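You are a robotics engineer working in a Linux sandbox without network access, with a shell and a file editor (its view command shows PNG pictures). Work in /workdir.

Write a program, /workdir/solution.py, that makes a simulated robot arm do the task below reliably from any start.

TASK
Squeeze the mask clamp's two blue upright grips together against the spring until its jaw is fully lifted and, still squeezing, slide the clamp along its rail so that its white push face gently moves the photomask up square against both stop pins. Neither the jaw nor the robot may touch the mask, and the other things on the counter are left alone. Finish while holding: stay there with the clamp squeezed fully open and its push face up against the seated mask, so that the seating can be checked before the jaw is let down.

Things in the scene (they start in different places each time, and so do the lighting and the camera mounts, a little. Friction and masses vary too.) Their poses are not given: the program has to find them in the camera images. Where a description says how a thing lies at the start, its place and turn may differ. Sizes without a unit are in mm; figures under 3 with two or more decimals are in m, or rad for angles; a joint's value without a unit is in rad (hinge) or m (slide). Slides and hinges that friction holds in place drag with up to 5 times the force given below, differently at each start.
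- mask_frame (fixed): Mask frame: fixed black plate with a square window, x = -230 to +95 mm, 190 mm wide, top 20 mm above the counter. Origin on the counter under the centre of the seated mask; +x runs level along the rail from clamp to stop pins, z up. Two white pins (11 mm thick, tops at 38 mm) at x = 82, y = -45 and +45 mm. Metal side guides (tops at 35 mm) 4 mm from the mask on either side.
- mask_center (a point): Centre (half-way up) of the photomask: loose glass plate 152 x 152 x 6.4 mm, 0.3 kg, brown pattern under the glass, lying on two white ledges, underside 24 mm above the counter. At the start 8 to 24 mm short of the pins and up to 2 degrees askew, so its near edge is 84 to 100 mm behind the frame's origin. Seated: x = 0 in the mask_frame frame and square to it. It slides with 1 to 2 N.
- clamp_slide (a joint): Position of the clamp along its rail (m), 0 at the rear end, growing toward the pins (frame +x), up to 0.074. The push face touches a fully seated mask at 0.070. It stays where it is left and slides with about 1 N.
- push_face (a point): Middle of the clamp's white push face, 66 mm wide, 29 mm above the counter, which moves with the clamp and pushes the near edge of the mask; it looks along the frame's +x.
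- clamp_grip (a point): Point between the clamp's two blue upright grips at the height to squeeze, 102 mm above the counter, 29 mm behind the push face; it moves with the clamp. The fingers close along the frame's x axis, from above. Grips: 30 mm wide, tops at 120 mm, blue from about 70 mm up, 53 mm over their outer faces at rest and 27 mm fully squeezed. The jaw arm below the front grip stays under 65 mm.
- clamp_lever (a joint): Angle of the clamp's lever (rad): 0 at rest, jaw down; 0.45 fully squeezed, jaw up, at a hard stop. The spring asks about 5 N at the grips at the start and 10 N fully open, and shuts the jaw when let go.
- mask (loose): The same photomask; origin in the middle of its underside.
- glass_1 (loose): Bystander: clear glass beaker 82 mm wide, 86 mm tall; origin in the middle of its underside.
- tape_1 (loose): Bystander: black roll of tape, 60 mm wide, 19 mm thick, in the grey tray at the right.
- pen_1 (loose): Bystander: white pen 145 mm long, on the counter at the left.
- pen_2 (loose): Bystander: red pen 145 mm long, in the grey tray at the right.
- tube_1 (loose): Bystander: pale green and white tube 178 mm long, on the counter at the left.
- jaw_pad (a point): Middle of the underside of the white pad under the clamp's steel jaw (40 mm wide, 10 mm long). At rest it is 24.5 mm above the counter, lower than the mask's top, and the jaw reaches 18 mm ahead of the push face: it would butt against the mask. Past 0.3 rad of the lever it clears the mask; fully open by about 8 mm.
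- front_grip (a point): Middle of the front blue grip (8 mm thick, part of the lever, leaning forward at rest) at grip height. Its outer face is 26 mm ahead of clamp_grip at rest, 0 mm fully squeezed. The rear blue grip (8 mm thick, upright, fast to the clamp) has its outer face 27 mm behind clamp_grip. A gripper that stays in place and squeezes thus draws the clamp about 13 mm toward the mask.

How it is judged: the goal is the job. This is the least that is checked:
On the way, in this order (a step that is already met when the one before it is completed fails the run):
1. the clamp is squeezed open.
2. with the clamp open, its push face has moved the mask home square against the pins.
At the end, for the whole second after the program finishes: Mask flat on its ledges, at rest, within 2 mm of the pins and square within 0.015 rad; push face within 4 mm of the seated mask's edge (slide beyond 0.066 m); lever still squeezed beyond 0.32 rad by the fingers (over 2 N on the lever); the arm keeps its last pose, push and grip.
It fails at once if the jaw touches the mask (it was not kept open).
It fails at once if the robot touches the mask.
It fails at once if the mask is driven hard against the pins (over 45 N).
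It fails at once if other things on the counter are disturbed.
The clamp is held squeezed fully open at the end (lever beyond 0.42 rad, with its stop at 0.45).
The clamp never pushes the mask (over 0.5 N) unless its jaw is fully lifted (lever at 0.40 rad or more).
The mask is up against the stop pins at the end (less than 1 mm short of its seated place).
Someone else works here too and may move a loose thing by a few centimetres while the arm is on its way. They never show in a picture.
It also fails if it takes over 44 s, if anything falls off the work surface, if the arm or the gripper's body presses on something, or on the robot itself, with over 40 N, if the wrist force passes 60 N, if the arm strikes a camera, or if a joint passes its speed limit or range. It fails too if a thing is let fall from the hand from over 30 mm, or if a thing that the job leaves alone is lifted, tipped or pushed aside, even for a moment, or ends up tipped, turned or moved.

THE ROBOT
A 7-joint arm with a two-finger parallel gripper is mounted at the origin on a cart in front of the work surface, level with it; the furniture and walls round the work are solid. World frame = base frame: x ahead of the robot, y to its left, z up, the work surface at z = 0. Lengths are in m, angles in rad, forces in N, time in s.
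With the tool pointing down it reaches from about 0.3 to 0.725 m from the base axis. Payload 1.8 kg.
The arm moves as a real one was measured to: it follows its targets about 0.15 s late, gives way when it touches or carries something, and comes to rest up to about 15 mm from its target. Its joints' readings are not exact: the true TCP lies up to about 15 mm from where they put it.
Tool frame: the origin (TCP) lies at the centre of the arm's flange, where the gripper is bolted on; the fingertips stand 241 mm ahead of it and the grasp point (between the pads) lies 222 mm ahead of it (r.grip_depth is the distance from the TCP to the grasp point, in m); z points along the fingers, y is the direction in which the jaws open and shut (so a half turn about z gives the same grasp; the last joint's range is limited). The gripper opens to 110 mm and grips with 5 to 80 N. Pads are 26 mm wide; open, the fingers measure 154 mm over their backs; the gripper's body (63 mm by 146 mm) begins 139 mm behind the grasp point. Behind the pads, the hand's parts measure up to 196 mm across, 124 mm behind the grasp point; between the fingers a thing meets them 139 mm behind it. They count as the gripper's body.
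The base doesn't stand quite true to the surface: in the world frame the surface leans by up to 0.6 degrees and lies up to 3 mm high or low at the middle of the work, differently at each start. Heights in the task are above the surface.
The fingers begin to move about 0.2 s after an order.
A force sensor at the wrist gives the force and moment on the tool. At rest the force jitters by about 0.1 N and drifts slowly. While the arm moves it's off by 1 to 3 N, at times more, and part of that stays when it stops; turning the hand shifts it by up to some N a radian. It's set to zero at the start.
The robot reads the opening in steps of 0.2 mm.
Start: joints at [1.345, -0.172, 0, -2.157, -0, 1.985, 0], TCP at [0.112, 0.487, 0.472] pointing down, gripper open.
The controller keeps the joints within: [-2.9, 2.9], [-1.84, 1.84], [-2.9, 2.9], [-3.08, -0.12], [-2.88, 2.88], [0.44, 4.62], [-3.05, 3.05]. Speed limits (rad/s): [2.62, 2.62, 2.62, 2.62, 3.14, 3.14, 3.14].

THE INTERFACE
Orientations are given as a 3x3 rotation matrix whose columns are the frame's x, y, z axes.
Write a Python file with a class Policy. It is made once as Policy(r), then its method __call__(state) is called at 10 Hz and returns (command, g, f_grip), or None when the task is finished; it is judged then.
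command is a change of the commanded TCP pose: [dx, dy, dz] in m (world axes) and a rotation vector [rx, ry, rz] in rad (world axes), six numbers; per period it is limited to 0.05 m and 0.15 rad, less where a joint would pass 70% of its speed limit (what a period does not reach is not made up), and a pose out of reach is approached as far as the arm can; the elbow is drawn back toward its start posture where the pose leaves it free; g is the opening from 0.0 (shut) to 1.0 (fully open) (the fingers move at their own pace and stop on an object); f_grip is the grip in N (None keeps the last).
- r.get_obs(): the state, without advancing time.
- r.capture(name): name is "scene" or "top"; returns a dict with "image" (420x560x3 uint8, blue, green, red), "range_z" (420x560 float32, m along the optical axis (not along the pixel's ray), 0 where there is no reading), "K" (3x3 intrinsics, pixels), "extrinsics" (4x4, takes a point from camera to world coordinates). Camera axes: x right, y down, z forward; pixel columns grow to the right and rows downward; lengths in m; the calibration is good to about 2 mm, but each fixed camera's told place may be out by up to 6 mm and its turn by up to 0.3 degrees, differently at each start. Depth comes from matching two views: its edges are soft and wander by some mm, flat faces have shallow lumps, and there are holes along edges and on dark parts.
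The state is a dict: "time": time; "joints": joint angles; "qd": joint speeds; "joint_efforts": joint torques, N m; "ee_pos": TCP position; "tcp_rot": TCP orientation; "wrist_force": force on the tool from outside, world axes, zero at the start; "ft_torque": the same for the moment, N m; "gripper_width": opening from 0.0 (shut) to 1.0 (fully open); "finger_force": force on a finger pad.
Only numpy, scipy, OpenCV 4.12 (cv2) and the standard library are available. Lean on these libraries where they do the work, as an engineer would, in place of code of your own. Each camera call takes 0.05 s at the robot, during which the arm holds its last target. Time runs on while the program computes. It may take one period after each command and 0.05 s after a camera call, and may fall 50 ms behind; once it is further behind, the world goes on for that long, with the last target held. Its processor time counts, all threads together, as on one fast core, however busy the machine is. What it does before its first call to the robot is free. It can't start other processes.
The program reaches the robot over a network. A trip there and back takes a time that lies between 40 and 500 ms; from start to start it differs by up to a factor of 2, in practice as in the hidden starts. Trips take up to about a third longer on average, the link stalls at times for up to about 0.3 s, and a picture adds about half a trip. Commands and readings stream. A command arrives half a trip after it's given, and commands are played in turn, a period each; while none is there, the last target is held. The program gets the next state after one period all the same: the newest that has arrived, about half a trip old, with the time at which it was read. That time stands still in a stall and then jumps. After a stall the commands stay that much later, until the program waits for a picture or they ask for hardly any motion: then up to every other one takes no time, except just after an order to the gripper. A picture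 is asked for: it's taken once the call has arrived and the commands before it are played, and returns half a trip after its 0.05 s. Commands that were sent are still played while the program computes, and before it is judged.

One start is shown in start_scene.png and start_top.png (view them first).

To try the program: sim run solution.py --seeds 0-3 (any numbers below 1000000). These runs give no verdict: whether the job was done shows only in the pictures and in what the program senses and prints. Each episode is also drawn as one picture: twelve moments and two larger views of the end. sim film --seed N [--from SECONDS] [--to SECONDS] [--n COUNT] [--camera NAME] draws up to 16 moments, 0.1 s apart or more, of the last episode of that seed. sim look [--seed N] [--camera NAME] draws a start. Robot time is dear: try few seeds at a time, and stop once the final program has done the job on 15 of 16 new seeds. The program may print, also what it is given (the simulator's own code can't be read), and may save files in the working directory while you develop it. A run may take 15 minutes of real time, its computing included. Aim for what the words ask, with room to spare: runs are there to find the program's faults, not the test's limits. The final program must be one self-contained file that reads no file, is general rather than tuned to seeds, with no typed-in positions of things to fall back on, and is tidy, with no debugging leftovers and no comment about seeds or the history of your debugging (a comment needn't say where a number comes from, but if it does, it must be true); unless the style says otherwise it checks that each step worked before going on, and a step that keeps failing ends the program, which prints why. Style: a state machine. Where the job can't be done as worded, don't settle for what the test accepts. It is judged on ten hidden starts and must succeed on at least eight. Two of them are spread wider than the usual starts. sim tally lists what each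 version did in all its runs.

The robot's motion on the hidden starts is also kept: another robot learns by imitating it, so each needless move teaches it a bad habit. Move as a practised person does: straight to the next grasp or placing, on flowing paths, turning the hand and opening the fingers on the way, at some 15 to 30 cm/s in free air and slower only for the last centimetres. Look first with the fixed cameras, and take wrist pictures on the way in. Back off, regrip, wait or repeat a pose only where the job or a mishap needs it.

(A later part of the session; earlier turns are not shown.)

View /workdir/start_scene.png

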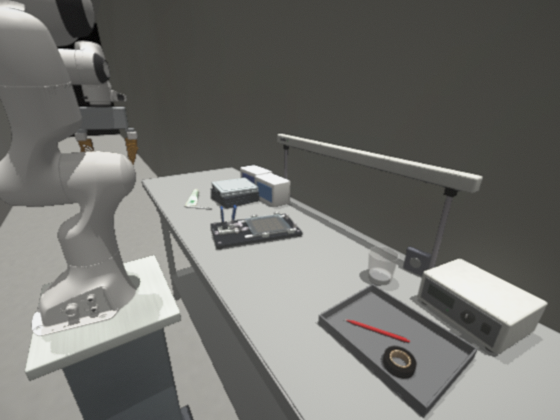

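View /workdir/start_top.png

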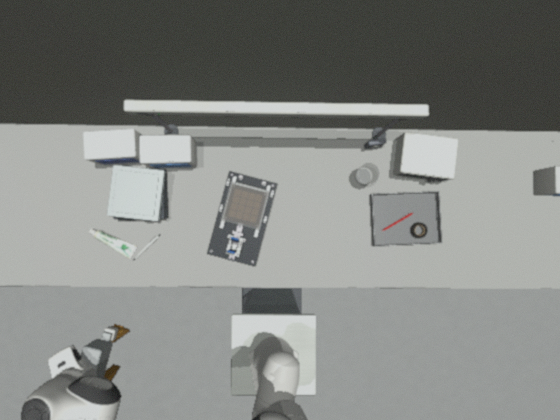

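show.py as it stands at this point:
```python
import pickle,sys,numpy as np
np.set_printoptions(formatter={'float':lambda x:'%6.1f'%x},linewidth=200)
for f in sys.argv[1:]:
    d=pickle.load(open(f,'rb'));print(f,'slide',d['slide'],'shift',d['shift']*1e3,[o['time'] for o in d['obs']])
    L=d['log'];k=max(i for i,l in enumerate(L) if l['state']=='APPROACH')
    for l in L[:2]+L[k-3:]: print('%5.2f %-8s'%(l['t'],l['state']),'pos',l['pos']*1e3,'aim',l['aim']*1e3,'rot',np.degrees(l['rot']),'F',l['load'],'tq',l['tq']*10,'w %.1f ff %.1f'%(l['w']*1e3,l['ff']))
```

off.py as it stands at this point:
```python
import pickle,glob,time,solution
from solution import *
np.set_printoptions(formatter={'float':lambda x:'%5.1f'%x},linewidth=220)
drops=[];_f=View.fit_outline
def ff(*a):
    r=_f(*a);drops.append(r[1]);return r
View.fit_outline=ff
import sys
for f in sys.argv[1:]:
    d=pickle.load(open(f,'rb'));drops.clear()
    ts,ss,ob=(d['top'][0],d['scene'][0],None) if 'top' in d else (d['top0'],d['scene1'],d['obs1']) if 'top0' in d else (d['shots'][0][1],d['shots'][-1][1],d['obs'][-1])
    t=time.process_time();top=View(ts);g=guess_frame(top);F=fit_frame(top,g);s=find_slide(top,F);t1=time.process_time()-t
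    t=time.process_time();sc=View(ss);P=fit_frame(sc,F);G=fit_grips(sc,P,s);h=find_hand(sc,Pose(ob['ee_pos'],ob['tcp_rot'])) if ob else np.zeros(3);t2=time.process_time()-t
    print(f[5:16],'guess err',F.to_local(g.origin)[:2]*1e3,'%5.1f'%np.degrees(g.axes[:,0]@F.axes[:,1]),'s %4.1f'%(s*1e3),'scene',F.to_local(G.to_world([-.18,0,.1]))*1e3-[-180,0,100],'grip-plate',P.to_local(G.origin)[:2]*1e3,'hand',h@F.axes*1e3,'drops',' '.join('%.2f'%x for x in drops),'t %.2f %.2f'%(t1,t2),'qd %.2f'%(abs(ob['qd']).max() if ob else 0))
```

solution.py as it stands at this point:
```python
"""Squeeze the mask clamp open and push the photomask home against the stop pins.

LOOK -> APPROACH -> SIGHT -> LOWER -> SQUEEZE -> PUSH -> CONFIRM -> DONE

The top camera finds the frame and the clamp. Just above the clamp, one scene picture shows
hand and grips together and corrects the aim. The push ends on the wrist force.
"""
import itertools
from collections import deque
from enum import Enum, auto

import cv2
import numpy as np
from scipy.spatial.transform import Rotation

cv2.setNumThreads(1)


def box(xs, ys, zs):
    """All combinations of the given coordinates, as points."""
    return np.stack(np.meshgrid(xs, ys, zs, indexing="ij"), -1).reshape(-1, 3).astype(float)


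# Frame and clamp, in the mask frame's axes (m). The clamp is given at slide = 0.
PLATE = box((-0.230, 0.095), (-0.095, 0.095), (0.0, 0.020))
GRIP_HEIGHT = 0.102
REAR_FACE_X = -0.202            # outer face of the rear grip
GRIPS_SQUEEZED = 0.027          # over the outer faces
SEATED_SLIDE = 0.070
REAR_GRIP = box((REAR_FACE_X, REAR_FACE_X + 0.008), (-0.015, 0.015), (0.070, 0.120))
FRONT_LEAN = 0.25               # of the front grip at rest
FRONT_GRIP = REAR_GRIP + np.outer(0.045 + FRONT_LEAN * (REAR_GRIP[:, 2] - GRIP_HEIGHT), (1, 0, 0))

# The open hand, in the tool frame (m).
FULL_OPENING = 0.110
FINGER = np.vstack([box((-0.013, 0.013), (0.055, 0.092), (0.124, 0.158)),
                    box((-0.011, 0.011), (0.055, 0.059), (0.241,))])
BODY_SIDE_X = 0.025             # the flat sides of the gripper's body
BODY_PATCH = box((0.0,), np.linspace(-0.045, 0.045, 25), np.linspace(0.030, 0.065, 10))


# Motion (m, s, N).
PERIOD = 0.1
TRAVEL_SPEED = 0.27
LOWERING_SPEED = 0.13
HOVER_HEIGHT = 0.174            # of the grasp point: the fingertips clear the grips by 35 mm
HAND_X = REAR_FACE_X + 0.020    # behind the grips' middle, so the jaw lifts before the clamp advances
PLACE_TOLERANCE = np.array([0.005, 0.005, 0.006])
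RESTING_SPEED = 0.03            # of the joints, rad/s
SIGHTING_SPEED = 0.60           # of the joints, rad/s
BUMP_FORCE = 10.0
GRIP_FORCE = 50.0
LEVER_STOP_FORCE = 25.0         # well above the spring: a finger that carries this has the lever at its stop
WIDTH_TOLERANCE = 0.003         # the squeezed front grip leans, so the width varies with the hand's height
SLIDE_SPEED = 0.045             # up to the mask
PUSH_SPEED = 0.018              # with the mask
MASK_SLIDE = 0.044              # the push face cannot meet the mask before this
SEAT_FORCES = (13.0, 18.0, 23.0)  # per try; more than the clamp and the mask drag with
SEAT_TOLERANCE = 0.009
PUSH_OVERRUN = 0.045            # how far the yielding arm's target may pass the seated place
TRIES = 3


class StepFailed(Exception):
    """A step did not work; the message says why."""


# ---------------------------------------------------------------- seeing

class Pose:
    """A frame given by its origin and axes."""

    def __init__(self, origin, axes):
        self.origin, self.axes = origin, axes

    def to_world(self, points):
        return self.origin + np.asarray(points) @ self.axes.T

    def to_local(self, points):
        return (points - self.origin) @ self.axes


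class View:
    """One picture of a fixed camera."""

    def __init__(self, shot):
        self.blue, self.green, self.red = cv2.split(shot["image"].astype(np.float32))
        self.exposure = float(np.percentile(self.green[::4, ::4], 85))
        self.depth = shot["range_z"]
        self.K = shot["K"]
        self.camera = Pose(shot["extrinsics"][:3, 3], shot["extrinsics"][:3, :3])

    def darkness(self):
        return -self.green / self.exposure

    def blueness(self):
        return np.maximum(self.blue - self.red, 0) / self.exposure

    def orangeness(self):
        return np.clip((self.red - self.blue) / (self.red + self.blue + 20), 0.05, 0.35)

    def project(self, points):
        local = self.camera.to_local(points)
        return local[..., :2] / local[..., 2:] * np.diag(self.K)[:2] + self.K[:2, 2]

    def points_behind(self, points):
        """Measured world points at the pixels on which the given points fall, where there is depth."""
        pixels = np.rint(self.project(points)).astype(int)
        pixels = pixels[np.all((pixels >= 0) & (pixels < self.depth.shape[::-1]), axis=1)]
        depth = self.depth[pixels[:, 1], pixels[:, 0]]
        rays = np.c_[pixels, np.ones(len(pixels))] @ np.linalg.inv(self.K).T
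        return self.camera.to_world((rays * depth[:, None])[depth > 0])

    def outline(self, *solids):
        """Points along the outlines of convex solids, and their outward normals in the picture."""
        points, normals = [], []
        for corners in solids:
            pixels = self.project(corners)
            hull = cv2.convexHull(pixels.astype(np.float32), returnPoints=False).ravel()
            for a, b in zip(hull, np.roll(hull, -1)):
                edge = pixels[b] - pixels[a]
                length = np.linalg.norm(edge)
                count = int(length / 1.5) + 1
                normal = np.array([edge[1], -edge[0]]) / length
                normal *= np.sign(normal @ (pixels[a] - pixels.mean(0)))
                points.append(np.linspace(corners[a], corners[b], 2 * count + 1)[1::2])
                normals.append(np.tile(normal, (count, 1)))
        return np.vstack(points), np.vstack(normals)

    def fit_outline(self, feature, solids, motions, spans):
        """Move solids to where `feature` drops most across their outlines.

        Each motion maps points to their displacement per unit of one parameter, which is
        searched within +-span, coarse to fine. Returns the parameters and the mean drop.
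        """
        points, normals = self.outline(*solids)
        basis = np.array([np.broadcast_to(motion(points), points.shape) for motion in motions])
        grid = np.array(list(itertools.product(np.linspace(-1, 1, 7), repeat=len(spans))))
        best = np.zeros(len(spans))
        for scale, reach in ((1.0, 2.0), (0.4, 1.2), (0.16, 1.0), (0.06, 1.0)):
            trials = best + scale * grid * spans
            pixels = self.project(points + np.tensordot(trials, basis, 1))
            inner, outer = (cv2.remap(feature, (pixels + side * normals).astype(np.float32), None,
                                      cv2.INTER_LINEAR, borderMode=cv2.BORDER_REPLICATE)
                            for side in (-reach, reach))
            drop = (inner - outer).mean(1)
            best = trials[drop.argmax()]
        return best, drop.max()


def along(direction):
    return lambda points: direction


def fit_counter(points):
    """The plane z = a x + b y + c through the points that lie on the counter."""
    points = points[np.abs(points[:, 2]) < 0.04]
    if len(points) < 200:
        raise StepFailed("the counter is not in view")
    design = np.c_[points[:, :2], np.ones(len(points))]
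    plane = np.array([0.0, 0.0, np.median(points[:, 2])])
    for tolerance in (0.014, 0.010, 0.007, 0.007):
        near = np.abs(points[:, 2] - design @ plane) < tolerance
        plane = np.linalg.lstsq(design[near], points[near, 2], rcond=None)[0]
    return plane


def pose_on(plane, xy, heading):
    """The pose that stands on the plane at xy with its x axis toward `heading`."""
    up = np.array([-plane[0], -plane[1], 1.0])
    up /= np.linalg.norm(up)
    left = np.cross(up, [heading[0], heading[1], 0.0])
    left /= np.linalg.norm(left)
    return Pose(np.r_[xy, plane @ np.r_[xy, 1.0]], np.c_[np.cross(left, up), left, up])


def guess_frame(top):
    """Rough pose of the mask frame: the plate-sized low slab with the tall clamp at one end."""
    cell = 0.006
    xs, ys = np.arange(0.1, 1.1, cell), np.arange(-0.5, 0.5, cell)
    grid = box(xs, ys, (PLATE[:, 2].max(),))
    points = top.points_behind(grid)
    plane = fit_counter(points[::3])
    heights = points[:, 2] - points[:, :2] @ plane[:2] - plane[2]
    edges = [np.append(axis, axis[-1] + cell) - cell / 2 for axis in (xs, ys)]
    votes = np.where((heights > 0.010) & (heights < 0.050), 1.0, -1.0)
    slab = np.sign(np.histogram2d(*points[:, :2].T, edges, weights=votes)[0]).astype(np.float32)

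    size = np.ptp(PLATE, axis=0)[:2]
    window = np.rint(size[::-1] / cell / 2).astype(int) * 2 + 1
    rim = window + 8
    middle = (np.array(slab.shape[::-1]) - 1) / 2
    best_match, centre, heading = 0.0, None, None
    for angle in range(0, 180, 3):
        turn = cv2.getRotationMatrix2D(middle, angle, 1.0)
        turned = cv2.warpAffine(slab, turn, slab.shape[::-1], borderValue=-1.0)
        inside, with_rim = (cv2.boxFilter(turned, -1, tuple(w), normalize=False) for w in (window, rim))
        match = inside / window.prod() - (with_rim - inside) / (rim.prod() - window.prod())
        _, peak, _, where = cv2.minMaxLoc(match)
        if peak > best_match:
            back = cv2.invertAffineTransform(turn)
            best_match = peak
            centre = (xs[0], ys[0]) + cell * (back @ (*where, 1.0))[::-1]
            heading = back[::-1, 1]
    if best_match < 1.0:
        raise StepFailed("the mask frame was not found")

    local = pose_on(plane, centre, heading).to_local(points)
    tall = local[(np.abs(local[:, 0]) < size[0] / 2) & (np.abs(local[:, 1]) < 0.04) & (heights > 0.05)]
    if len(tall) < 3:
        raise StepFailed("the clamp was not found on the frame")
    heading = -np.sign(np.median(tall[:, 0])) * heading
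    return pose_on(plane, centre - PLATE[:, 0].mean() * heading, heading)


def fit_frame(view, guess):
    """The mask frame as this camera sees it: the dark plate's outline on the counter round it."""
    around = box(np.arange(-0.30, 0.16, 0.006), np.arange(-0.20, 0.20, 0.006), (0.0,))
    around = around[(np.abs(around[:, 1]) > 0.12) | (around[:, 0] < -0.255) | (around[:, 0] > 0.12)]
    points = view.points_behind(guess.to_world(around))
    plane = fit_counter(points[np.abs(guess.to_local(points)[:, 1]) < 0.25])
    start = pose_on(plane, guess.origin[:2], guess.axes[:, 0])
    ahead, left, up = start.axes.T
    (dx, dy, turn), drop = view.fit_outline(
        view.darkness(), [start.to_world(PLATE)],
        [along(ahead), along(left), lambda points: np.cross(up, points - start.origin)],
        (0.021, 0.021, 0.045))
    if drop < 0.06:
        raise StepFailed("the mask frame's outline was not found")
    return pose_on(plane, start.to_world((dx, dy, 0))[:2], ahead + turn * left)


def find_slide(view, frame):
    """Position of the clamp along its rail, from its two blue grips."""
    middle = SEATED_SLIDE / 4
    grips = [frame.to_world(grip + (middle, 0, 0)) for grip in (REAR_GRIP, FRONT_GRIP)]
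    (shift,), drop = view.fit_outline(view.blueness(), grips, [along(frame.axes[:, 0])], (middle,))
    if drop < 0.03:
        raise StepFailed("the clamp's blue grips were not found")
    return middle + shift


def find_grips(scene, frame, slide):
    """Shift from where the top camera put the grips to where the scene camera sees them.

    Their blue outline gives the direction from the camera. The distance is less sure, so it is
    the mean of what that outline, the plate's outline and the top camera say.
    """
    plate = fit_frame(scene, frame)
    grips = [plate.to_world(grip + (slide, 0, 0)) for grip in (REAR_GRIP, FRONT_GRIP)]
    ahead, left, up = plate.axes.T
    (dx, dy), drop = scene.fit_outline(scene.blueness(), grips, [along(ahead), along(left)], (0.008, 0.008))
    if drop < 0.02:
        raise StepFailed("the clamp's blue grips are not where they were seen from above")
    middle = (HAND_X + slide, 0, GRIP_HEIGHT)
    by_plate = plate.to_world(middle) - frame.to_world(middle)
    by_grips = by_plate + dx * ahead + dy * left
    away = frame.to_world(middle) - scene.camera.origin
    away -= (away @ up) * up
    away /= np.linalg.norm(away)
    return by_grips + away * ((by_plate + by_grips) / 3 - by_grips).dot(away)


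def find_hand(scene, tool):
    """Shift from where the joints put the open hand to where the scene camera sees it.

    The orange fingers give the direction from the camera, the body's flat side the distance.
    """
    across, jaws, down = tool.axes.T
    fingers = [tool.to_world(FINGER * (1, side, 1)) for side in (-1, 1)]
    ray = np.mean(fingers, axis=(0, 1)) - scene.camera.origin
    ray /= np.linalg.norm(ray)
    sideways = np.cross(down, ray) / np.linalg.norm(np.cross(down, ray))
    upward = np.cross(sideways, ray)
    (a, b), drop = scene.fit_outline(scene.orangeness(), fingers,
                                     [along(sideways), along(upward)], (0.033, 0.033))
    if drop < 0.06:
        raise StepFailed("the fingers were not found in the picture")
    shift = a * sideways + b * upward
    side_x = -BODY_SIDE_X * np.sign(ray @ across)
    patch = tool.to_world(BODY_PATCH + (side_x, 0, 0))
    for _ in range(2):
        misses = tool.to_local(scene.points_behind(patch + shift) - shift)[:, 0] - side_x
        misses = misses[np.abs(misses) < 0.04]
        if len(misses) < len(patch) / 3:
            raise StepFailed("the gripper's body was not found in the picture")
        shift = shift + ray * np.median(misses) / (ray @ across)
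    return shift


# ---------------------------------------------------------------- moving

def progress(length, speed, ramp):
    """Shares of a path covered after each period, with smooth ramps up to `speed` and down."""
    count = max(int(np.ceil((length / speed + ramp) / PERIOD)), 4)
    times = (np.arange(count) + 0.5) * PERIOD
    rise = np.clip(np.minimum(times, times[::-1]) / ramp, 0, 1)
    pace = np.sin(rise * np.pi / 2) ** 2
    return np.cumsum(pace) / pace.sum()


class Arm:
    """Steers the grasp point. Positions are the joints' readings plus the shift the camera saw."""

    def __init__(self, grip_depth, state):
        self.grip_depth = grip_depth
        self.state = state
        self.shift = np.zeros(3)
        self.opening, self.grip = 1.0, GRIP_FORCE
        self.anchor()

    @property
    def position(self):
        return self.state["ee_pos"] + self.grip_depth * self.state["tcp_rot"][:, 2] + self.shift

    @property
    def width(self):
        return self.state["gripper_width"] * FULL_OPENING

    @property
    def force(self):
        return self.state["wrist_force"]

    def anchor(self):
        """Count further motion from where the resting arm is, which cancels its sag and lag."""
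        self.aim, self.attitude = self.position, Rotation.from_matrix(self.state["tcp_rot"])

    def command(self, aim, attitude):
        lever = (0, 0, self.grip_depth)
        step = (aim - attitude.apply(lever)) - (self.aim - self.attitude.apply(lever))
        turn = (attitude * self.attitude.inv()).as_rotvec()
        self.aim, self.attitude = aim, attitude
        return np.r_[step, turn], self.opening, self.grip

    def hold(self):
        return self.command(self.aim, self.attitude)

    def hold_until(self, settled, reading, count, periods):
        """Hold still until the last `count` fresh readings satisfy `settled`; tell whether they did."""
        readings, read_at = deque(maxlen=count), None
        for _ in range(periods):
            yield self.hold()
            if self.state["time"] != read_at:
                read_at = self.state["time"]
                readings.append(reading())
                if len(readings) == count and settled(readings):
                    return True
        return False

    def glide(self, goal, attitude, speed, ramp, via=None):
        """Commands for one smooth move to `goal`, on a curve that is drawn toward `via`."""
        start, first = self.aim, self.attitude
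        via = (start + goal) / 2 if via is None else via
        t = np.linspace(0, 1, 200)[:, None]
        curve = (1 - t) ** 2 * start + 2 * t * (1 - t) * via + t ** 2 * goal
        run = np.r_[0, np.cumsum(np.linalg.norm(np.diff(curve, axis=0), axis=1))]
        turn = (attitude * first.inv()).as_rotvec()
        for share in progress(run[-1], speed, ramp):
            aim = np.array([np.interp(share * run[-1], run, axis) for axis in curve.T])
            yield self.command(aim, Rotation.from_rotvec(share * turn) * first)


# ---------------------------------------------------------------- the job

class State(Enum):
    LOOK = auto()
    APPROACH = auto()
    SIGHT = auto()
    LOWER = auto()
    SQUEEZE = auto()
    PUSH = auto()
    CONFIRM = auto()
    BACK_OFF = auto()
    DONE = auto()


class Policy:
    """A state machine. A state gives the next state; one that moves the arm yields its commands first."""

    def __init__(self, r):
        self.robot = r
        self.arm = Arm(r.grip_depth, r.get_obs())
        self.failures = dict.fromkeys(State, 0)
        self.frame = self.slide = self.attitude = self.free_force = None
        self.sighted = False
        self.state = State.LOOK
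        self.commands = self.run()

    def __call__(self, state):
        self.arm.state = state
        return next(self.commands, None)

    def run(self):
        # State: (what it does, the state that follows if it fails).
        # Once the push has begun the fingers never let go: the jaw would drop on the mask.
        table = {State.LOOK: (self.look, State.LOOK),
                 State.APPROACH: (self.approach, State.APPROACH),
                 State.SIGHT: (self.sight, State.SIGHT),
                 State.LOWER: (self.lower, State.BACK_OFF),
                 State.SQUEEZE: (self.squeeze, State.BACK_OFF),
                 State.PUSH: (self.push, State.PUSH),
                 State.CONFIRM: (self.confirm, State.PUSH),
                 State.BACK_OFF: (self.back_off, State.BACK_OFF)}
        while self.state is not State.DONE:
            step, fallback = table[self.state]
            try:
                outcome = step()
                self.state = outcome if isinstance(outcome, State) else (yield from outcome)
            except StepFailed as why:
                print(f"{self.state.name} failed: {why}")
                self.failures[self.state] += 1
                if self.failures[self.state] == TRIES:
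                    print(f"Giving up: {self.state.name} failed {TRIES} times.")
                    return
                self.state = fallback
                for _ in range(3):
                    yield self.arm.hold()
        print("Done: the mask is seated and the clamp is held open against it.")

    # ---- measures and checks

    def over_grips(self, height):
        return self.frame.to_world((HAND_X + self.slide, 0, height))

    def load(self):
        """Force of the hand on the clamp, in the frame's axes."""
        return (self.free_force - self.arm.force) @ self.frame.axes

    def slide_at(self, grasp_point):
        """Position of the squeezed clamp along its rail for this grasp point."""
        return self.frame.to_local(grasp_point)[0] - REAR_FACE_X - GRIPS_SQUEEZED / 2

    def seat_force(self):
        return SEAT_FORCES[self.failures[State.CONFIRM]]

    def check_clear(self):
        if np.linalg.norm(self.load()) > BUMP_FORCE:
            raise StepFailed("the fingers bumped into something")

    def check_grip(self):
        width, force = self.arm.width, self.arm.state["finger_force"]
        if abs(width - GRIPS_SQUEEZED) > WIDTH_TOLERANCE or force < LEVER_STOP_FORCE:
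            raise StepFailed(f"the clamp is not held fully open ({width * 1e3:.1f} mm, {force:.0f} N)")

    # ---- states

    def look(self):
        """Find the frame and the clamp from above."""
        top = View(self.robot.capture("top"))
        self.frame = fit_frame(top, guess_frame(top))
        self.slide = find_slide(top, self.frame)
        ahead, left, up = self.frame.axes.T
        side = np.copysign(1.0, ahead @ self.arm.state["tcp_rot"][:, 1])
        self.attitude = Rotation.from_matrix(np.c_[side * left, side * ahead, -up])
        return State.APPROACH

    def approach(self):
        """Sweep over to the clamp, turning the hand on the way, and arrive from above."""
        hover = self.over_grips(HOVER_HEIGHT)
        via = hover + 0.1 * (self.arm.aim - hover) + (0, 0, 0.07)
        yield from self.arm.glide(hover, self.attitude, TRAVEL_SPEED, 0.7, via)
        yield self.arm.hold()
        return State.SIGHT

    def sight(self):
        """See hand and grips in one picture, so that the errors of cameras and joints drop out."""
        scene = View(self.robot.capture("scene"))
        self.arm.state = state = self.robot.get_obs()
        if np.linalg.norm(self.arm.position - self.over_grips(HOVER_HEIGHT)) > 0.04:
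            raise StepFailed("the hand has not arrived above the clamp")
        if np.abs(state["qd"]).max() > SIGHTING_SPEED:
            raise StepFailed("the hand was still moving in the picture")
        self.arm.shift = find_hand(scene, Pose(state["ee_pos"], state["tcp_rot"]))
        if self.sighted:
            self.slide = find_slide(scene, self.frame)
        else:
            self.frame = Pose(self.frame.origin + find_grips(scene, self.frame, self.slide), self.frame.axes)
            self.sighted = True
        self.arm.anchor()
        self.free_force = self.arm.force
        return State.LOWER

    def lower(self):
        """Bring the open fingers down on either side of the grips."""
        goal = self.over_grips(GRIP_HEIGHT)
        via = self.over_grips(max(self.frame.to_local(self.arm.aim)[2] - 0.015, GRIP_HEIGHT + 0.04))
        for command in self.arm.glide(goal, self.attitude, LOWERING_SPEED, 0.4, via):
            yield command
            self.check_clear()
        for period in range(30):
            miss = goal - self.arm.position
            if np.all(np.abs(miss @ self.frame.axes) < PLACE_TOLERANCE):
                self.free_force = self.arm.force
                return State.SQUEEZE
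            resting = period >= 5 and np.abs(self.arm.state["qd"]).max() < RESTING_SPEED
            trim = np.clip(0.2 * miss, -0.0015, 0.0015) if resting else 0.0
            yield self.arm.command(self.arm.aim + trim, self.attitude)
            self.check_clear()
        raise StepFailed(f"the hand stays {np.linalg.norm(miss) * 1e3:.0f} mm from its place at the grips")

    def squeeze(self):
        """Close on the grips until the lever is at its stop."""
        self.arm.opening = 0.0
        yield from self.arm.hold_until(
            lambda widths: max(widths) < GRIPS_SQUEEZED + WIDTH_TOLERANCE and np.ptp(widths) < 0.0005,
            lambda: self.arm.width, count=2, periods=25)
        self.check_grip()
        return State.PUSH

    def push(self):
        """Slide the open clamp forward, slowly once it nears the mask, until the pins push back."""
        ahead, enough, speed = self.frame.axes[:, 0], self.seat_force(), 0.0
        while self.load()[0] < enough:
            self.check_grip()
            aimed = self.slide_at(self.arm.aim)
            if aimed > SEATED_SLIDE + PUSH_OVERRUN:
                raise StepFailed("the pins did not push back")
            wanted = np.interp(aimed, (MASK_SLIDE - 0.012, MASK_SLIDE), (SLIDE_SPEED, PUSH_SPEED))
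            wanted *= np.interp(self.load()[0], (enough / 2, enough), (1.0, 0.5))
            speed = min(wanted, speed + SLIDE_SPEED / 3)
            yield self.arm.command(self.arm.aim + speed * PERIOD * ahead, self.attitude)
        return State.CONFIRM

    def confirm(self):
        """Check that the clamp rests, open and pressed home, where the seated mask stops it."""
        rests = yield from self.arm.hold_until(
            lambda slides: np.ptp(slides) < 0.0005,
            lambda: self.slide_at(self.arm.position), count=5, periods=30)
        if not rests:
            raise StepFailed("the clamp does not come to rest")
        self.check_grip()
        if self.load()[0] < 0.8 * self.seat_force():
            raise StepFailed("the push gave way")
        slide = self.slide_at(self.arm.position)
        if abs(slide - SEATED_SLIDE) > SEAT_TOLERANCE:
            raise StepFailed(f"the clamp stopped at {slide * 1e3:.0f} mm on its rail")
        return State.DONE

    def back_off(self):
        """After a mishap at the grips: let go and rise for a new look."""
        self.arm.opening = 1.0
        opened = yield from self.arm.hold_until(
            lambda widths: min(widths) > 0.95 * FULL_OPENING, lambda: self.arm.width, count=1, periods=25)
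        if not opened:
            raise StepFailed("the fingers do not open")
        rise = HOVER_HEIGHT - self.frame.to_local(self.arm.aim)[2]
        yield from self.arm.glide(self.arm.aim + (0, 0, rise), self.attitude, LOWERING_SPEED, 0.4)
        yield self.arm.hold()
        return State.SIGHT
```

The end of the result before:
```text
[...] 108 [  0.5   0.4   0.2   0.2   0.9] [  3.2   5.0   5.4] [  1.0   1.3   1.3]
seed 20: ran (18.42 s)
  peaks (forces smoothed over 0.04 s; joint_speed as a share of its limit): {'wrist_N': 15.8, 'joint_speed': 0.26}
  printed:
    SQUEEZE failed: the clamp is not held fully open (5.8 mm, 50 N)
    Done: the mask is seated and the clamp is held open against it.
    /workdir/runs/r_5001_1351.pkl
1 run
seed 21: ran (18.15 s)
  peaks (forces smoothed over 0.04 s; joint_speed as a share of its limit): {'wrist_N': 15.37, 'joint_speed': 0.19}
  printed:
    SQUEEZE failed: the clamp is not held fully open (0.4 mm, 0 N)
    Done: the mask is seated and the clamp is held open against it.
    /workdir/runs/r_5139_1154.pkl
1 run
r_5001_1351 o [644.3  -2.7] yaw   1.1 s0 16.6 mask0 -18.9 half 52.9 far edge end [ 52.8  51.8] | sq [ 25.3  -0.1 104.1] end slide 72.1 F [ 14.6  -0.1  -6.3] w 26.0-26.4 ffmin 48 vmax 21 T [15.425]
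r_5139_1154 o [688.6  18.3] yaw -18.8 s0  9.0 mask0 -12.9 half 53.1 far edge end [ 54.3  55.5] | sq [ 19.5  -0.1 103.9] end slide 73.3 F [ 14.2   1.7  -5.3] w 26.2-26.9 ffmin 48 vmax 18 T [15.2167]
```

```bash
cd /workdir; python3 - <<'E'
s=open('solution.py').read()
def rep(a,b):
    global s
    assert s.count(a)==1,a
    s=s.replace(a,b)
rep('''        self.blue, self.green, self.red = cv2.split(shot["image"].astype(np.float32))
        self.exposure = float(np.percentile(self.green[::4, ::4], 85))
''','''        image = shot["image"].astype(np.float32)
        counter_grey = np.percentile(image[::4, ::4], 85, axis=(0, 1)).astype(np.float32)
        self.blue, self.green, self.red = cv2.split(image / counter_grey)
''')
rep("-self.green / self.exposure","-self.green");rep("np.maximum(self.blue - self.red, 0) / self.exposure","np.maximum(self.blue - self.red, 0)");rep("self.blue + 20)","self.blue + 0.12)")
rep('"""One picture of a fixed camera."""','"""One picture of a fixed camera, its colours scaled so that the light grey counter is about 1."""')
open('solution.py','w').write(s)
E
mv runs/* old/; python3 stress.py
sed -i 's/P=fit_frame(sc,F);G=fit_grips(sc,P,s);/G=Pose(F.origin+find_grips(sc,F,s),F.axes);/; s/.grip-plate.,P.to_local(G.origin)\[:2\]\*1e3,//' off.py; python3 off.py data/h* old/*
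cat solution.py devtail.py > f1.py; cat >> f1.py <<'E'
_fh=find_hand;_n=[0]
def find_hand(scene,tool):
    _n[0]+=1
    return _fh(scene,tool)+(tool.axes@[0,.024,0] if _n[0]==1 else 0)
E
sim run f1.py --seeds 20 | grep -v drawn; python3 show.py runs/* | sed -n 14,45p
```

```text
132 [  0.5   0.5   0.3   0.2   0.9] [  3.1   4.1   4.0] [  0.9   1.2   1.1]
h_621_423.p guess err [ -4.2  -3.4]  -0.9 s  7.6 scene [ -4.5   4.2   1.0] hand [ -5.8   6.4  -4.1] drops 0.26 0.26 0.36 0.11 0.18 t 0.16 0.03 qd 0.02
h_621_545.p guess err [ -1.2   3.1]   0.9 s  3.5 scene [ -8.9   2.9  -7.5] hand [-11.9   8.6  -7.1] drops 0.35 0.17 0.32 0.20 0.20 t 0.04 0.01 qd 0.01
h_633_398.p guess err [ -0.7  -2.1]   1.3 s  5.5 scene [ -2.1  -3.3  11.0] hand [ -5.5   0.7   0.1] drops 0.36 0.25 0.25 0.16 0.14 t 0.03 0.01 qd 0.00
h_699_639.p guess err [  2.1  -2.4]   0.5 s  5.5 scene [  6.1  -6.8   4.9] hand [  1.7   8.6  -5.8] drops 0.37 0.24 0.34 0.16 0.20 t 0.03 0.01 qd 0.01
_4718_1206. guess err [ -1.2   2.8]   1.4 s  4.1 scene [  1.0   0.0   2.2] hand [ -1.3  13.8  -1.0] drops 0.39 0.23 0.33 0.17 0.15 t 0.04 0.01 qd 0.25
_4738_1187. guess err [ -2.4  -3.5]   0.1 s  7.8 scene [  2.4  -4.2   7.2] hand [ -6.6  -0.6  -3.6] drops 0.34 0.22 0.37 0.08 0.13 t 0.03 0.01 qd 0.10
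_4740_1227. guess err [  5.8   3.8]   0.5 s 10.4 scene [  2.3  -2.5  -7.0] hand [-11.0   1.5  -9.8] drops 0.31 0.25 0.23 0.26 0.21 t 0.03 0.01 qd 0.14
_4795_934.p guess err [  0.4  -2.4]  -1.5 s  4.9 scene [  3.3  -3.0   1.3] hand [ -6.5  -0.9  -5.8] drops 0.28 0.18 0.37 0.14 0.18 t 0.03 0.01 qd 0.16
_4857_1039. guess err [ -1.2   3.1]   0.9 s  3.5 scene [ -8.8   3.0  -7.6] hand [-12.1   7.0  -7.6] drops 0.35 0.17 0.32 0.20 0.20 t 0.04 0.01 qd 0.15
_5001_1351. guess err [ -2.9  -5.3]  -1.1 s  5.5 scene [  9.7  -1.7   2.5] hand [ -6.8  -1.0  -2.9] drops 0.32 0.24 0.33 0.28 0.21 t 0.04 0.01 qd 0.05
_5008_1105. guess err [  1.0   4.4]   1.1 s  3.5 scene [  2.3  -1.7  15.5] hand [ -7.5   3.2  -1.9] drops 0.29 0.23 0.28 0.22 0.15 t 0.03 0.01 qd 0.16
_5024_1241. guess err [ -0.7  -2.1]   1.3 s  5.5 scene [ -2.0  -3.9  11.1] hand [ -5.5   0.2  -1.0] drops 0.36 0.25 0.26 0.15 0.14 t 0.03 0.01 qd 0.18
_5104_1018. guess err [ -5.3  -1.0]  -1.1 s  9.3 scene [ -4.4   0.0   0.5] hand [ -8.9   2.9  -4.8] drops 0.26 0.18 0.39 0.13 0.20 t 0.03 0.01 qd 0.15
_5135_1220. guess err [  2.1  -2.4]   0.5 s  5.5 scene [  6.1  -6.7   5.2] hand [ -0.0   7.8  -5.9] drops 0.37 0.24 0.34 0.16 0.20 t 0.03 0.01 qd 0.15
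_5139_1154. guess err [ -0.4   0.7]   0.8 s  9.9 scene [ -1.4  -5.1   5.6] hand [ -7.6   4.4   1.6] drops 0.31 0.20 0.38 0.15 0.18 t 0.03 0.01 qd 0.04
seed 20: ran (21.95 s)
  peaks (forces smoothed over 0.04 s; joint_speed as a share of its limit): {'wrist_N': 23.16, 'joint_speed': 0.26}
  printed:
    LOWER failed: the fingers bumped into something
    LOWER failed: the hand stays 9 mm from its place at the grips
    Done: the mask is seated and the clamp is held open against it.
    /workdir/runs/r_5001_1351.pkl
1 run
 4.14 LOWER    pos [-171.6   -1.9  155.7] aim [-176.4   -0.1  113.4] rot [  -0.3    1.0   -0.4] F [  -0.3    0.6   -0.4] tq [  -0.4   -0.3   -0.2] w 110.0 ff 0.0
 4.25 LOWER    pos [-174.6   -1.0  142.6] aim [-176.5   -0.0  105.8] rot [  -0.3    1.0   -0.3] F [  -0.1    0.4   -0.3] tq [  -0.5    0.0   -0.1] w 110.0 ff 0.0
 4.34 BACK_OFF pos [-174.0   -0.7  133.7] aim [-176.5   -0.0  105.8] rot [  -0.3    0.6   -0.2] F [   7.8    0.8  -24.6] tq [  -4.9   11.1   -0.7] w 110.0 ff 13.7
 4.44 BACK_OFF pos [-170.4   -0.5  133.3] aim [-176.5   -0.0  105.8] rot [  -0.1   -0.2   -0.2] F [   4.5    1.4  -18.6] tq [  -4.6    5.1   -0.8] w 110.0 ff 9.2
 4.55 BACK_OFF pos [-167.4   -0.6  132.2] aim [-176.5   -0.0  105.8] rot [   0.2   -1.0   -0.1] F [   4.8    0.7  -22.4] tq [  -5.1    4.0   -0.9] w 110.0 ff 10.1
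 4.64 BACK_OFF pos [-166.1   -0.6  131.9] aim [-176.5   -0.0  105.8] rot [   0.3   -1.4   -0.1] F [   4.8    1.8  -21.8] tq [  -5.3    3.5   -1.1] w 110.0 ff 10.1
 4.74 BACK_OFF pos [-166.0   -0.5  131.8] aim [-176.5   -0.0  106.2] rot [   0.3   -1.5   -0.1] F [   5.2    1.9  -21.7] tq [  -5.6    3.8   -1.0] w 110.0 ff 10.1
 4.84 BACK_OFF pos [-166.1   -0.5  131.8] aim [-176.5   -0.0  109.7] rot [   0.3   -1.6   -0.1] F [   4.5    1.9  -20.8] tq [  -6.0    2.4   -1.0] w 110.0 ff 9.7
 4.94 BACK_OFF pos [-166.1   -0.5  131.8] aim [-176.5   -0.1  117.6] rot [   0.3   -1.7   -0.1] F [   4.4    1.9  -20.5] tq [  -5.7    1.8   -1.0] w 110.0 ff 9.5
 5.04 BACK_OFF pos [-166.2   -0.5  131.8] aim [-176.4   -0.2  128.5] rot [   0.3   -1.7   -0.1] F [   4.2    1.8  -19.6] tq [  -5.2    1.3   -0.9] w 110.0 ff 9.2
 5.14 BACK_OFF pos [-166.1   -0.5  132.2] aim [-176.4   -0.3  139.9] rot [   0.3   -1.7   -0.1] F [   3.8    1.5  -16.4] tq [  -4.5    2.4   -0.7] w 110.0 ff 7.7
 5.24 BACK_OFF pos [-165.9   -0.5  132.6] aim [-176.4   -0.3  151.3] rot [   0.2   -1.8   -0.1] F [   3.7    1.2  -12.1] tq [  -3.4    4.8   -0.6] w 110.0 ff 5.4
 5.34 BACK_OFF pos [-165.7   -0.5  133.2] aim [-176.4   -0.4  162.2] rot [   0.1   -1.8   -0.1] F [   2.4    1.0   -5.9] tq [  -2.3    3.8   -0.5] w 110.0 ff 2.7
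 5.44 BACK_OFF pos [-165.5   -0.5  134.8] aim [-176.4   -0.5  170.1] rot [  -0.1   -1.8   -0.0] F [   0.8    0.4    0.7] tq [  -0.6    1.2   -0.3] w 110.0 ff 0.0
 5.54 BACK_OFF pos [-165.0   -0.5  140.4] aim [-176.3   -0.5  173.6] rot [  -0.2   -1.6   -0.0] F [   1.1   -0.0    0.9] tq [  -0.6    1.2   -0.1] w 110.0 ff 0.0
 5.65 BACK_OFF pos [-163.3   -0.5  152.5] aim [-176.3   -0.5  174.0] rot [  -0.2   -1.7   -0.0] F [   0.6    0.4   -0.2] tq [  -0.5    0.5   -0.1] w 110.0 ff 0.0
 5.74 BACK_OFF pos [-162.8   -0.7  163.7] aim [-176.3   -0.5  174.0] rot [  -0.2   -1.8   -0.0] F [   1.0    0.1   -1.0] tq [  -0.5    0.6   -0.2] w 110.0 ff 0.0
 5.84 LOWER    pos [-187.9    0.5  173.8] aim [-187.5    0.5  173.5] rot [  -0.1   -1.9   -0.1] F [   0.0    0.0    0.0] tq [  -0.6    0.9   -0.2] w 110.0 ff 0.0
 6.14 LOWER    pos [-188.0    0.6  173.9] aim [-184.5    0.4  170.9] rot [  -0.0   -1.7   -0.0] F [  -0.2   -0.1   -0.0] tq [  -0.6    0.9   -0.3] w 110.0 ff 0.0
 6.25 LOWER    pos [-188.1    0.6  174.0] aim [-179.2    0.3  163.9] rot [  -0.0   -1.7   -0.0] F [  -0.1   -0.1   -0.0] tq [  -0.7    1.0   -0.2] w 110.0 ff 0.0
 6.34 LOWER    pos [-188.1    0.6  174.1] aim [-174.1    0.2  152.7] rot [   0.0   -1.7   -0.0] F [  -0.0   -0.1   -0.2] tq [  -0.8    0.8   -0.2] w 110.0 ff 0.0
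 6.44 LOWER    pos [-188.4    0.8  173.2] aim [-170.9    0.1  140.3] rot [   0.1   -1.6   -0.0] F [  -0.0    0.0   -0.8] tq [  -0.7    0.6   -0.2] w 110.0 ff 0.0
 6.53 LOWER    pos [-189.4    0.9  170.0] aim [-169.0    0.0  127.6] rot [   0.1   -1.2   -0.0] F [  -0.1   -0.1   -0.8] tq [  -0.7    0.9   -0.3] w 110.0 ff 0.0
 6.64 LOWER    pos [-190.0    0.9  161.3] aim [-168.1    0.0  115.3] rot [   0.1   -0.3    0.0] F [   0.5   -0.5   -0.9] tq [  -0.8    1.1   -0.2] w 110.0 ff 0.0
 6.74 LOWER    pos [-187.2    0.7  149.7] aim [-167.8    0.0  106.4] rot [   0.1    0.3    0.0] F [   0.2   -1.1   -0.5] tq [  -0.7    0.1   -0.2] w 110.0 ff 0.0
 6.83 LOWER    pos [-184.5    0.5  136.7] aim [-167.8    0.0  102.5] rot [   0.0    0.7    0.0] F [  -0.1   -0.4   -0.4] tq [  -0.8   -0.3   -0.3] w 110.0 ff 0.0
 6.93 LOWER    pos [-181.4    0.3  123.0] aim [-167.8   -0.0  102.0] rot [  -0.1    1.1    0.1] F [  -0.0    0.2   -0.3] tq [  -0.7   -0.9   -0.2] w 110.0 ff 0.0
 7.05 LOWER    pos [-181.0   -0.2  109.1] aim [-167.8   -0.0  102.0] rot [  -0.2    1.7    0.1] F [   0.1   -0.1   -0.7] tq [  -0.7   -0.6   -0.3] w 110.0 ff 0.0
 7.13 LOWER    pos [-180.7   -0.4  102.8] aim [-167.8   -0.0  102.0] rot [  -0.2    1.9    0.1] F [  -0.4    0.4    0.4] tq [  -0.7   -0.7   -0.2] w 110.0 ff 0.0
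 7.24 LOWER    pos [-180.1   -0.6  100.2] aim [-167.8   -0.0  102.0] rot [  -0.2    2.0    0.1] F [  -0.4   -0.2    0.3] tq [  -0.7   -0.6   -0.2] w 110.0 ff 0.0
 7.34 LOWER    pos [-178.8   -0.6  101.1] aim [-167.8   -0.0  102.0] rot [  -0.2    1.9    0.1] F [   0.1   -0.4   -0.1] tq [  -0.6   -0.7   -0.3] w 110.0 ff 0.0
 7.44 LOWER    pos [-177.7   -0.6  101.9] aim [-167.8   -0.0  102.0] rot [  -0.2    1.8    0.1] F [  -0.5   -0.1   -0.2] tq [  -0.6   -0.8   -0.2] w 110.0 ff 0.0
```

```bash
cd /workdir; python3 - <<'E'
s=open('solution.py').read()
def rep(a,b):
    global s
    assert s.count(a)==1,a
    s=s.replace(a,b)
i=s.index("        for command in self.arm.glide(goal");j=s.index("    def squeeze")
s=s[:i]+'''        for _ in range(TRIES):
            for command in self.arm.glide(goal, self.attitude, LOWERING_SPEED, 0.4, via):
                yield command
                self.check_clear()
            for period in range(20):
                miss = (goal - self.arm.position) @ self.frame.axes
                if np.all(np.abs(miss) < PLACE_TOLERANCE):
                    self.free_force = self.arm.force
                    return State.SQUEEZE
                if period > LAG_PERIODS and self.arm.joint_speed < RESTING_SPEED:
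                    break
                yield self.arm.hold()
                self.check_clear()
            self.arm.anchor()
            via = None
        raise StepFailed(f"the hand stays {np.linalg.norm(miss) * 1e3:.0f} mm from its place at the grips")

'''+s[j:]
rep('''        return self.state["wrist_force"]
''','''        return self.state["wrist_force"]

    @property
    def joint_speed(self):
        return np.abs(self.state["qd"]).max()
''')
rep('np.abs(state["qd"]).max() > SIGHTING_SPEED','self.arm.joint_speed > SIGHTING_SPEED')
rep("PERIOD = 0.1\n","PERIOD = 0.1\nLAG_PERIODS = 6                 # until the readings show what a command did\n")
rep('''LOWERING_SPEED, 0.4)
        yield self.arm.hold()
''','''LOWERING_SPEED, 0.4)
        yield from self.arm.hold_until(
            lambda speeds: max(speeds) < RESTING_SPEED, lambda: self.arm.joint_speed, count=2, periods=15)
''')
rep('''                self.state = fallback
                for _ in range(3):
                    yield self.arm.hold()
''','''                if fallback is self.state:
                    for _ in range(LAG_PERIODS):
                        yield self.arm.hold()
                self.state = fallback
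''')
open('solution.py','w').write(s)
E
mv runs/* old/; cat solution.py devtail.py > f1.py; cat >> f1.py <<'E'
_fh=find_hand;_n=[0]
def find_hand(scene,tool):
    _n[0]+=1
    return _fh(scene,tool)+(tool.axes@[0,.024,0] if _n[0]==1 else 0)
E
sim run f1.py --seeds 20 | grep -v drawn; python3 ev.py runs/*; mv runs/* old/; cat solution.py devtail.py > dev.py;  sim run dev.py --seeds 100-107 | grep -v -e drawn -e printed; python3 off.py runs/*; python3 ev.py runs/*
```

View /workdir/a.png

```text
seed 20: ran (17.71 s)
  peaks (forces smoothed over 0.04 s; joint_speed as a share of its limit): {'wrist_N': 23.16, 'joint_speed': 0.26}
  printed:
    LOWER failed: the fingers bumped into something
    Done: the mask is seated and the clamp is held open against it.
    /workdir/runs/r_5001_1351.pkl
1 run
r_5001_1351 o [644.3  -2.7] yaw   1.1 s0 14.2 mask0 -18.9 half 52.9 far edge end [ 52.0  52.0] | sq [ 24.5   0.1 104.8] end slide 71.6 F [ 14.3  -0.2  -6.6] w 25.3-25.8 ffmin 48 vmax 20 T [14.7333]
seed 100: ran (11.95 s)
  peaks (forces smoothed over 0.04 s; joint_speed as a share of its limit): {'wrist_N': 16.08, 'joint_speed': 0.15}
    Done: the mask is seated and the clamp is held open against it.
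    /workdir/runs/r_4787_1242.pkl
seed 101: ran (12.85 s)
  peaks (forces smoothed over 0.04 s; joint_speed as a share of its limit): {'wrist_N': 17.61, 'joint_speed': 0.23}
    Done: the mask is seated and the clamp is held open against it.
    /workdir/runs/r_4689_1362.pkl
seed 102: ran (12.95 s)
  peaks (forces smoothed over 0.04 s; joint_speed as a share of its limit): {'wrist_N': 16.66, 'joint_speed': 0.21}
    Done: the mask is seated and the clamp is held open against it.
    /workdir/runs/r_5079_1053.pkl
seed 103: ran (13.57 s)
  peaks (forces smoothed over 0.04 s; joint_speed as a share of its limit): {'wrist_N': 18.72, 'joint_speed': 0.28}
    Done: the mask is seated and the clamp is held open against it.
    /workdir/runs/r_4817_1054.pkl
seed 104: ran (11.77 s)
  peaks (forces smoothed over 0.04 s; joint_speed as a share of its limit): {'wrist_N': 15.52, 'joint_speed': 0.17}
    Done: the mask is seated and the clamp is held open against it.
    /workdir/runs/r_4840_921.pkl
seed 105: ran (12.38 s)
  peaks (forces smoothed over 0.04 s; joint_speed as a share of its limit): {'wrist_N': 14.63, 'joint_speed': 0.22}
    Done: the mask is seated and the clamp is held open against it.
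    /workdir/runs/r_4955_1371.pkl
seed 106: ran (13.01 s)
  peaks (forces smoothed over 0.04 s; joint_speed as a share of its limit): {'wrist_N': 16.24, 'joint_speed': 0.24}
    Done: the mask is seated and the clamp is held open against it.
    /workdir/runs/r_4599_878.pkl
seed 107: ran (12.76 s)
  peaks (forces smoothed over 0.04 s; joint_speed as a share of its limit): {'wrist_N': 15.47, 'joint_speed': 0.26}
    Done: the mask is seated and the clamp is held open against it.
    /workdir/runs/r_4832_1028.pkl
8 run
r_4599_878. guess err [ -6.6  -0.5]  -1.3 s  2.9 scene [  0.5   3.4   2.8] hand [ -5.7   4.6   2.1] drops 0.33 0.14 0.26 0.16 0.19 t 0.15 0.02 qd 0.20
r_4689_1362 guess err [ -0.5  -1.7]  -1.2 s  9.3 scene [  0.1   9.3  -1.4] hand [ -3.3  14.1  -6.0] drops 0.35 0.20 0.38 0.13 0.18 t 0.04 0.01 qd 0.17
r_4787_1242 guess err [ -3.5   2.7]   0.0 s  6.8 scene [  5.5   8.7   5.1] hand [ -1.8   3.8  -0.3] drops 0.28 0.15 0.38 0.14 0.15 t 0.04 0.01 qd 0.14
r_4817_1054 guess err [ -2.4   2.3]   1.6 s  6.2 scene [ -5.3  -8.9   4.4] hand [ -4.6   4.8  -3.5] drops 0.36 0.26 0.35 0.11 0.16 t 0.03 0.02 qd 0.16
r_4832_1028 guess err [  0.7   0.0]   1.3 s  2.9 scene [  3.5   3.6  -5.7] hand [  0.2   6.7 -10.1] drops 0.36 0.20 0.33 0.11 0.20 t 0.04 0.01 qd 0.20
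r_4840_921. guess err [ -1.1   1.7]  -1.0 s  6.2 scene [  7.3   5.0  -4.9] hand [ -6.5   8.2 -13.0] drops 0.34 0.20 0.37 0.18 0.19 t 0.04 0.01 qd 0.15
r_4955_1371 guess err [  3.8   2.8]   0.2 s  6.4 scene [ -6.0  -7.6   7.9] hand [-10.1   3.0   0.7] drops 0.26 0.21 0.32 0.06 0.13 t 0.04 0.01 qd 0.15
r_5079_1053 guess err [ -0.4   1.7]   0.3 s 10.3 scene [ -7.1  -4.8   6.4] hand [ -7.6   0.7  -4.6] drops 0.29 0.22 0.27 0.15 0.19 t 0.03 0.01 qd 0.17
r_4599_878 o [599.2 -133.5] yaw  -1.7 s0  2.9 mask0  -9.2 half 53.0 far edge end [ 52.5  52.8] | sq [ 13.4  -1.9 105.8] end slide 72.5 F [ 14.9  -0.4  -8.0] w 26.0-26.4 ffmin 48 vmax 20 T [9.8583]
r_4689_1362 o [674.0  75.8] yaw   4.2 s0  9.3 mask0 -19.4 half 53.1 far edge end [ 54.0  53.8] | sq [ 19.6  -0.5 104.0] end slide 75.3 F [ 16.0   2.0  -6.2] w 26.9-27.5 ffmin 48 vmax 20 T [9.6667]
r_4787_1242 o [581.0 123.8] yaw -21.0 s0  6.8 mask0  -8.6 half 52.9 far edge end [ 53.8  52.5] | sq [ 13.8   1.7 101.9] end slide 73.5 F [ 14.5   3.0  -5.5] w 27.1-27.8 ffmin 48 vmax 20 T [9.0167]
r_4817_1054 o [517.7 -169.4] yaw  16.4 s0  6.2 mask0 -11.1 half 53.1 far edge end [ 52.5  52.8] | sq [ 13.6  -2.1 106.2] end slide 69.3 F [ 16.1  -1.9  -9.9] w 26.7-26.9 ffmin 48 vmax 19 T [10.2083]
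r_4832_1028 o [707.8  33.6] yaw  10.7 s0  2.9 mask0 -14.5 half 53.2 far edge end [ 54.8  54.5] | sq [ 15.7  -1.0 102.2] end slide 75.8 F [ 14.5   1.6  -4.4] w 26.4-26.9 ffmin 48 vmax 24 T [9.825]
r_4840_921 o [587.8  94.2] yaw -17.0 s0  6.2 mask0 -18.5 half 53.0 far edge end [ 52.8  53.8] | sq [ 15.1   1.0 103.7] end slide 72.7 F [ 14.3   2.1  -7.1] w 26.2-26.7 ffmin 48 vmax 21 T [8.8917]
r_4955_1371 o [715.7  97.2] yaw  -0.2 s0  6.4 mask0 -16.7 half 53.2 far edge end [ 54.3  54.0] | sq [ 16.5   0.9 102.9] end slide 71.0 F [ 14.7   1.6  -4.5] w 26.4-26.9 ffmin 48 vmax 21 T [9.2333]
r_5079_1053 o [641.7 -83.5] yaw  -9.3 s0 10.3 mask0 -10.9 half 53.1 far edge end [ 55.3  55.5] | sq [ 19.9  -1.3 104.2] end slide 73.4 F [ 15.8   1.2  -7.8] w 25.5-26.0 ffmin 48 vmax 22 T [9.7]
```

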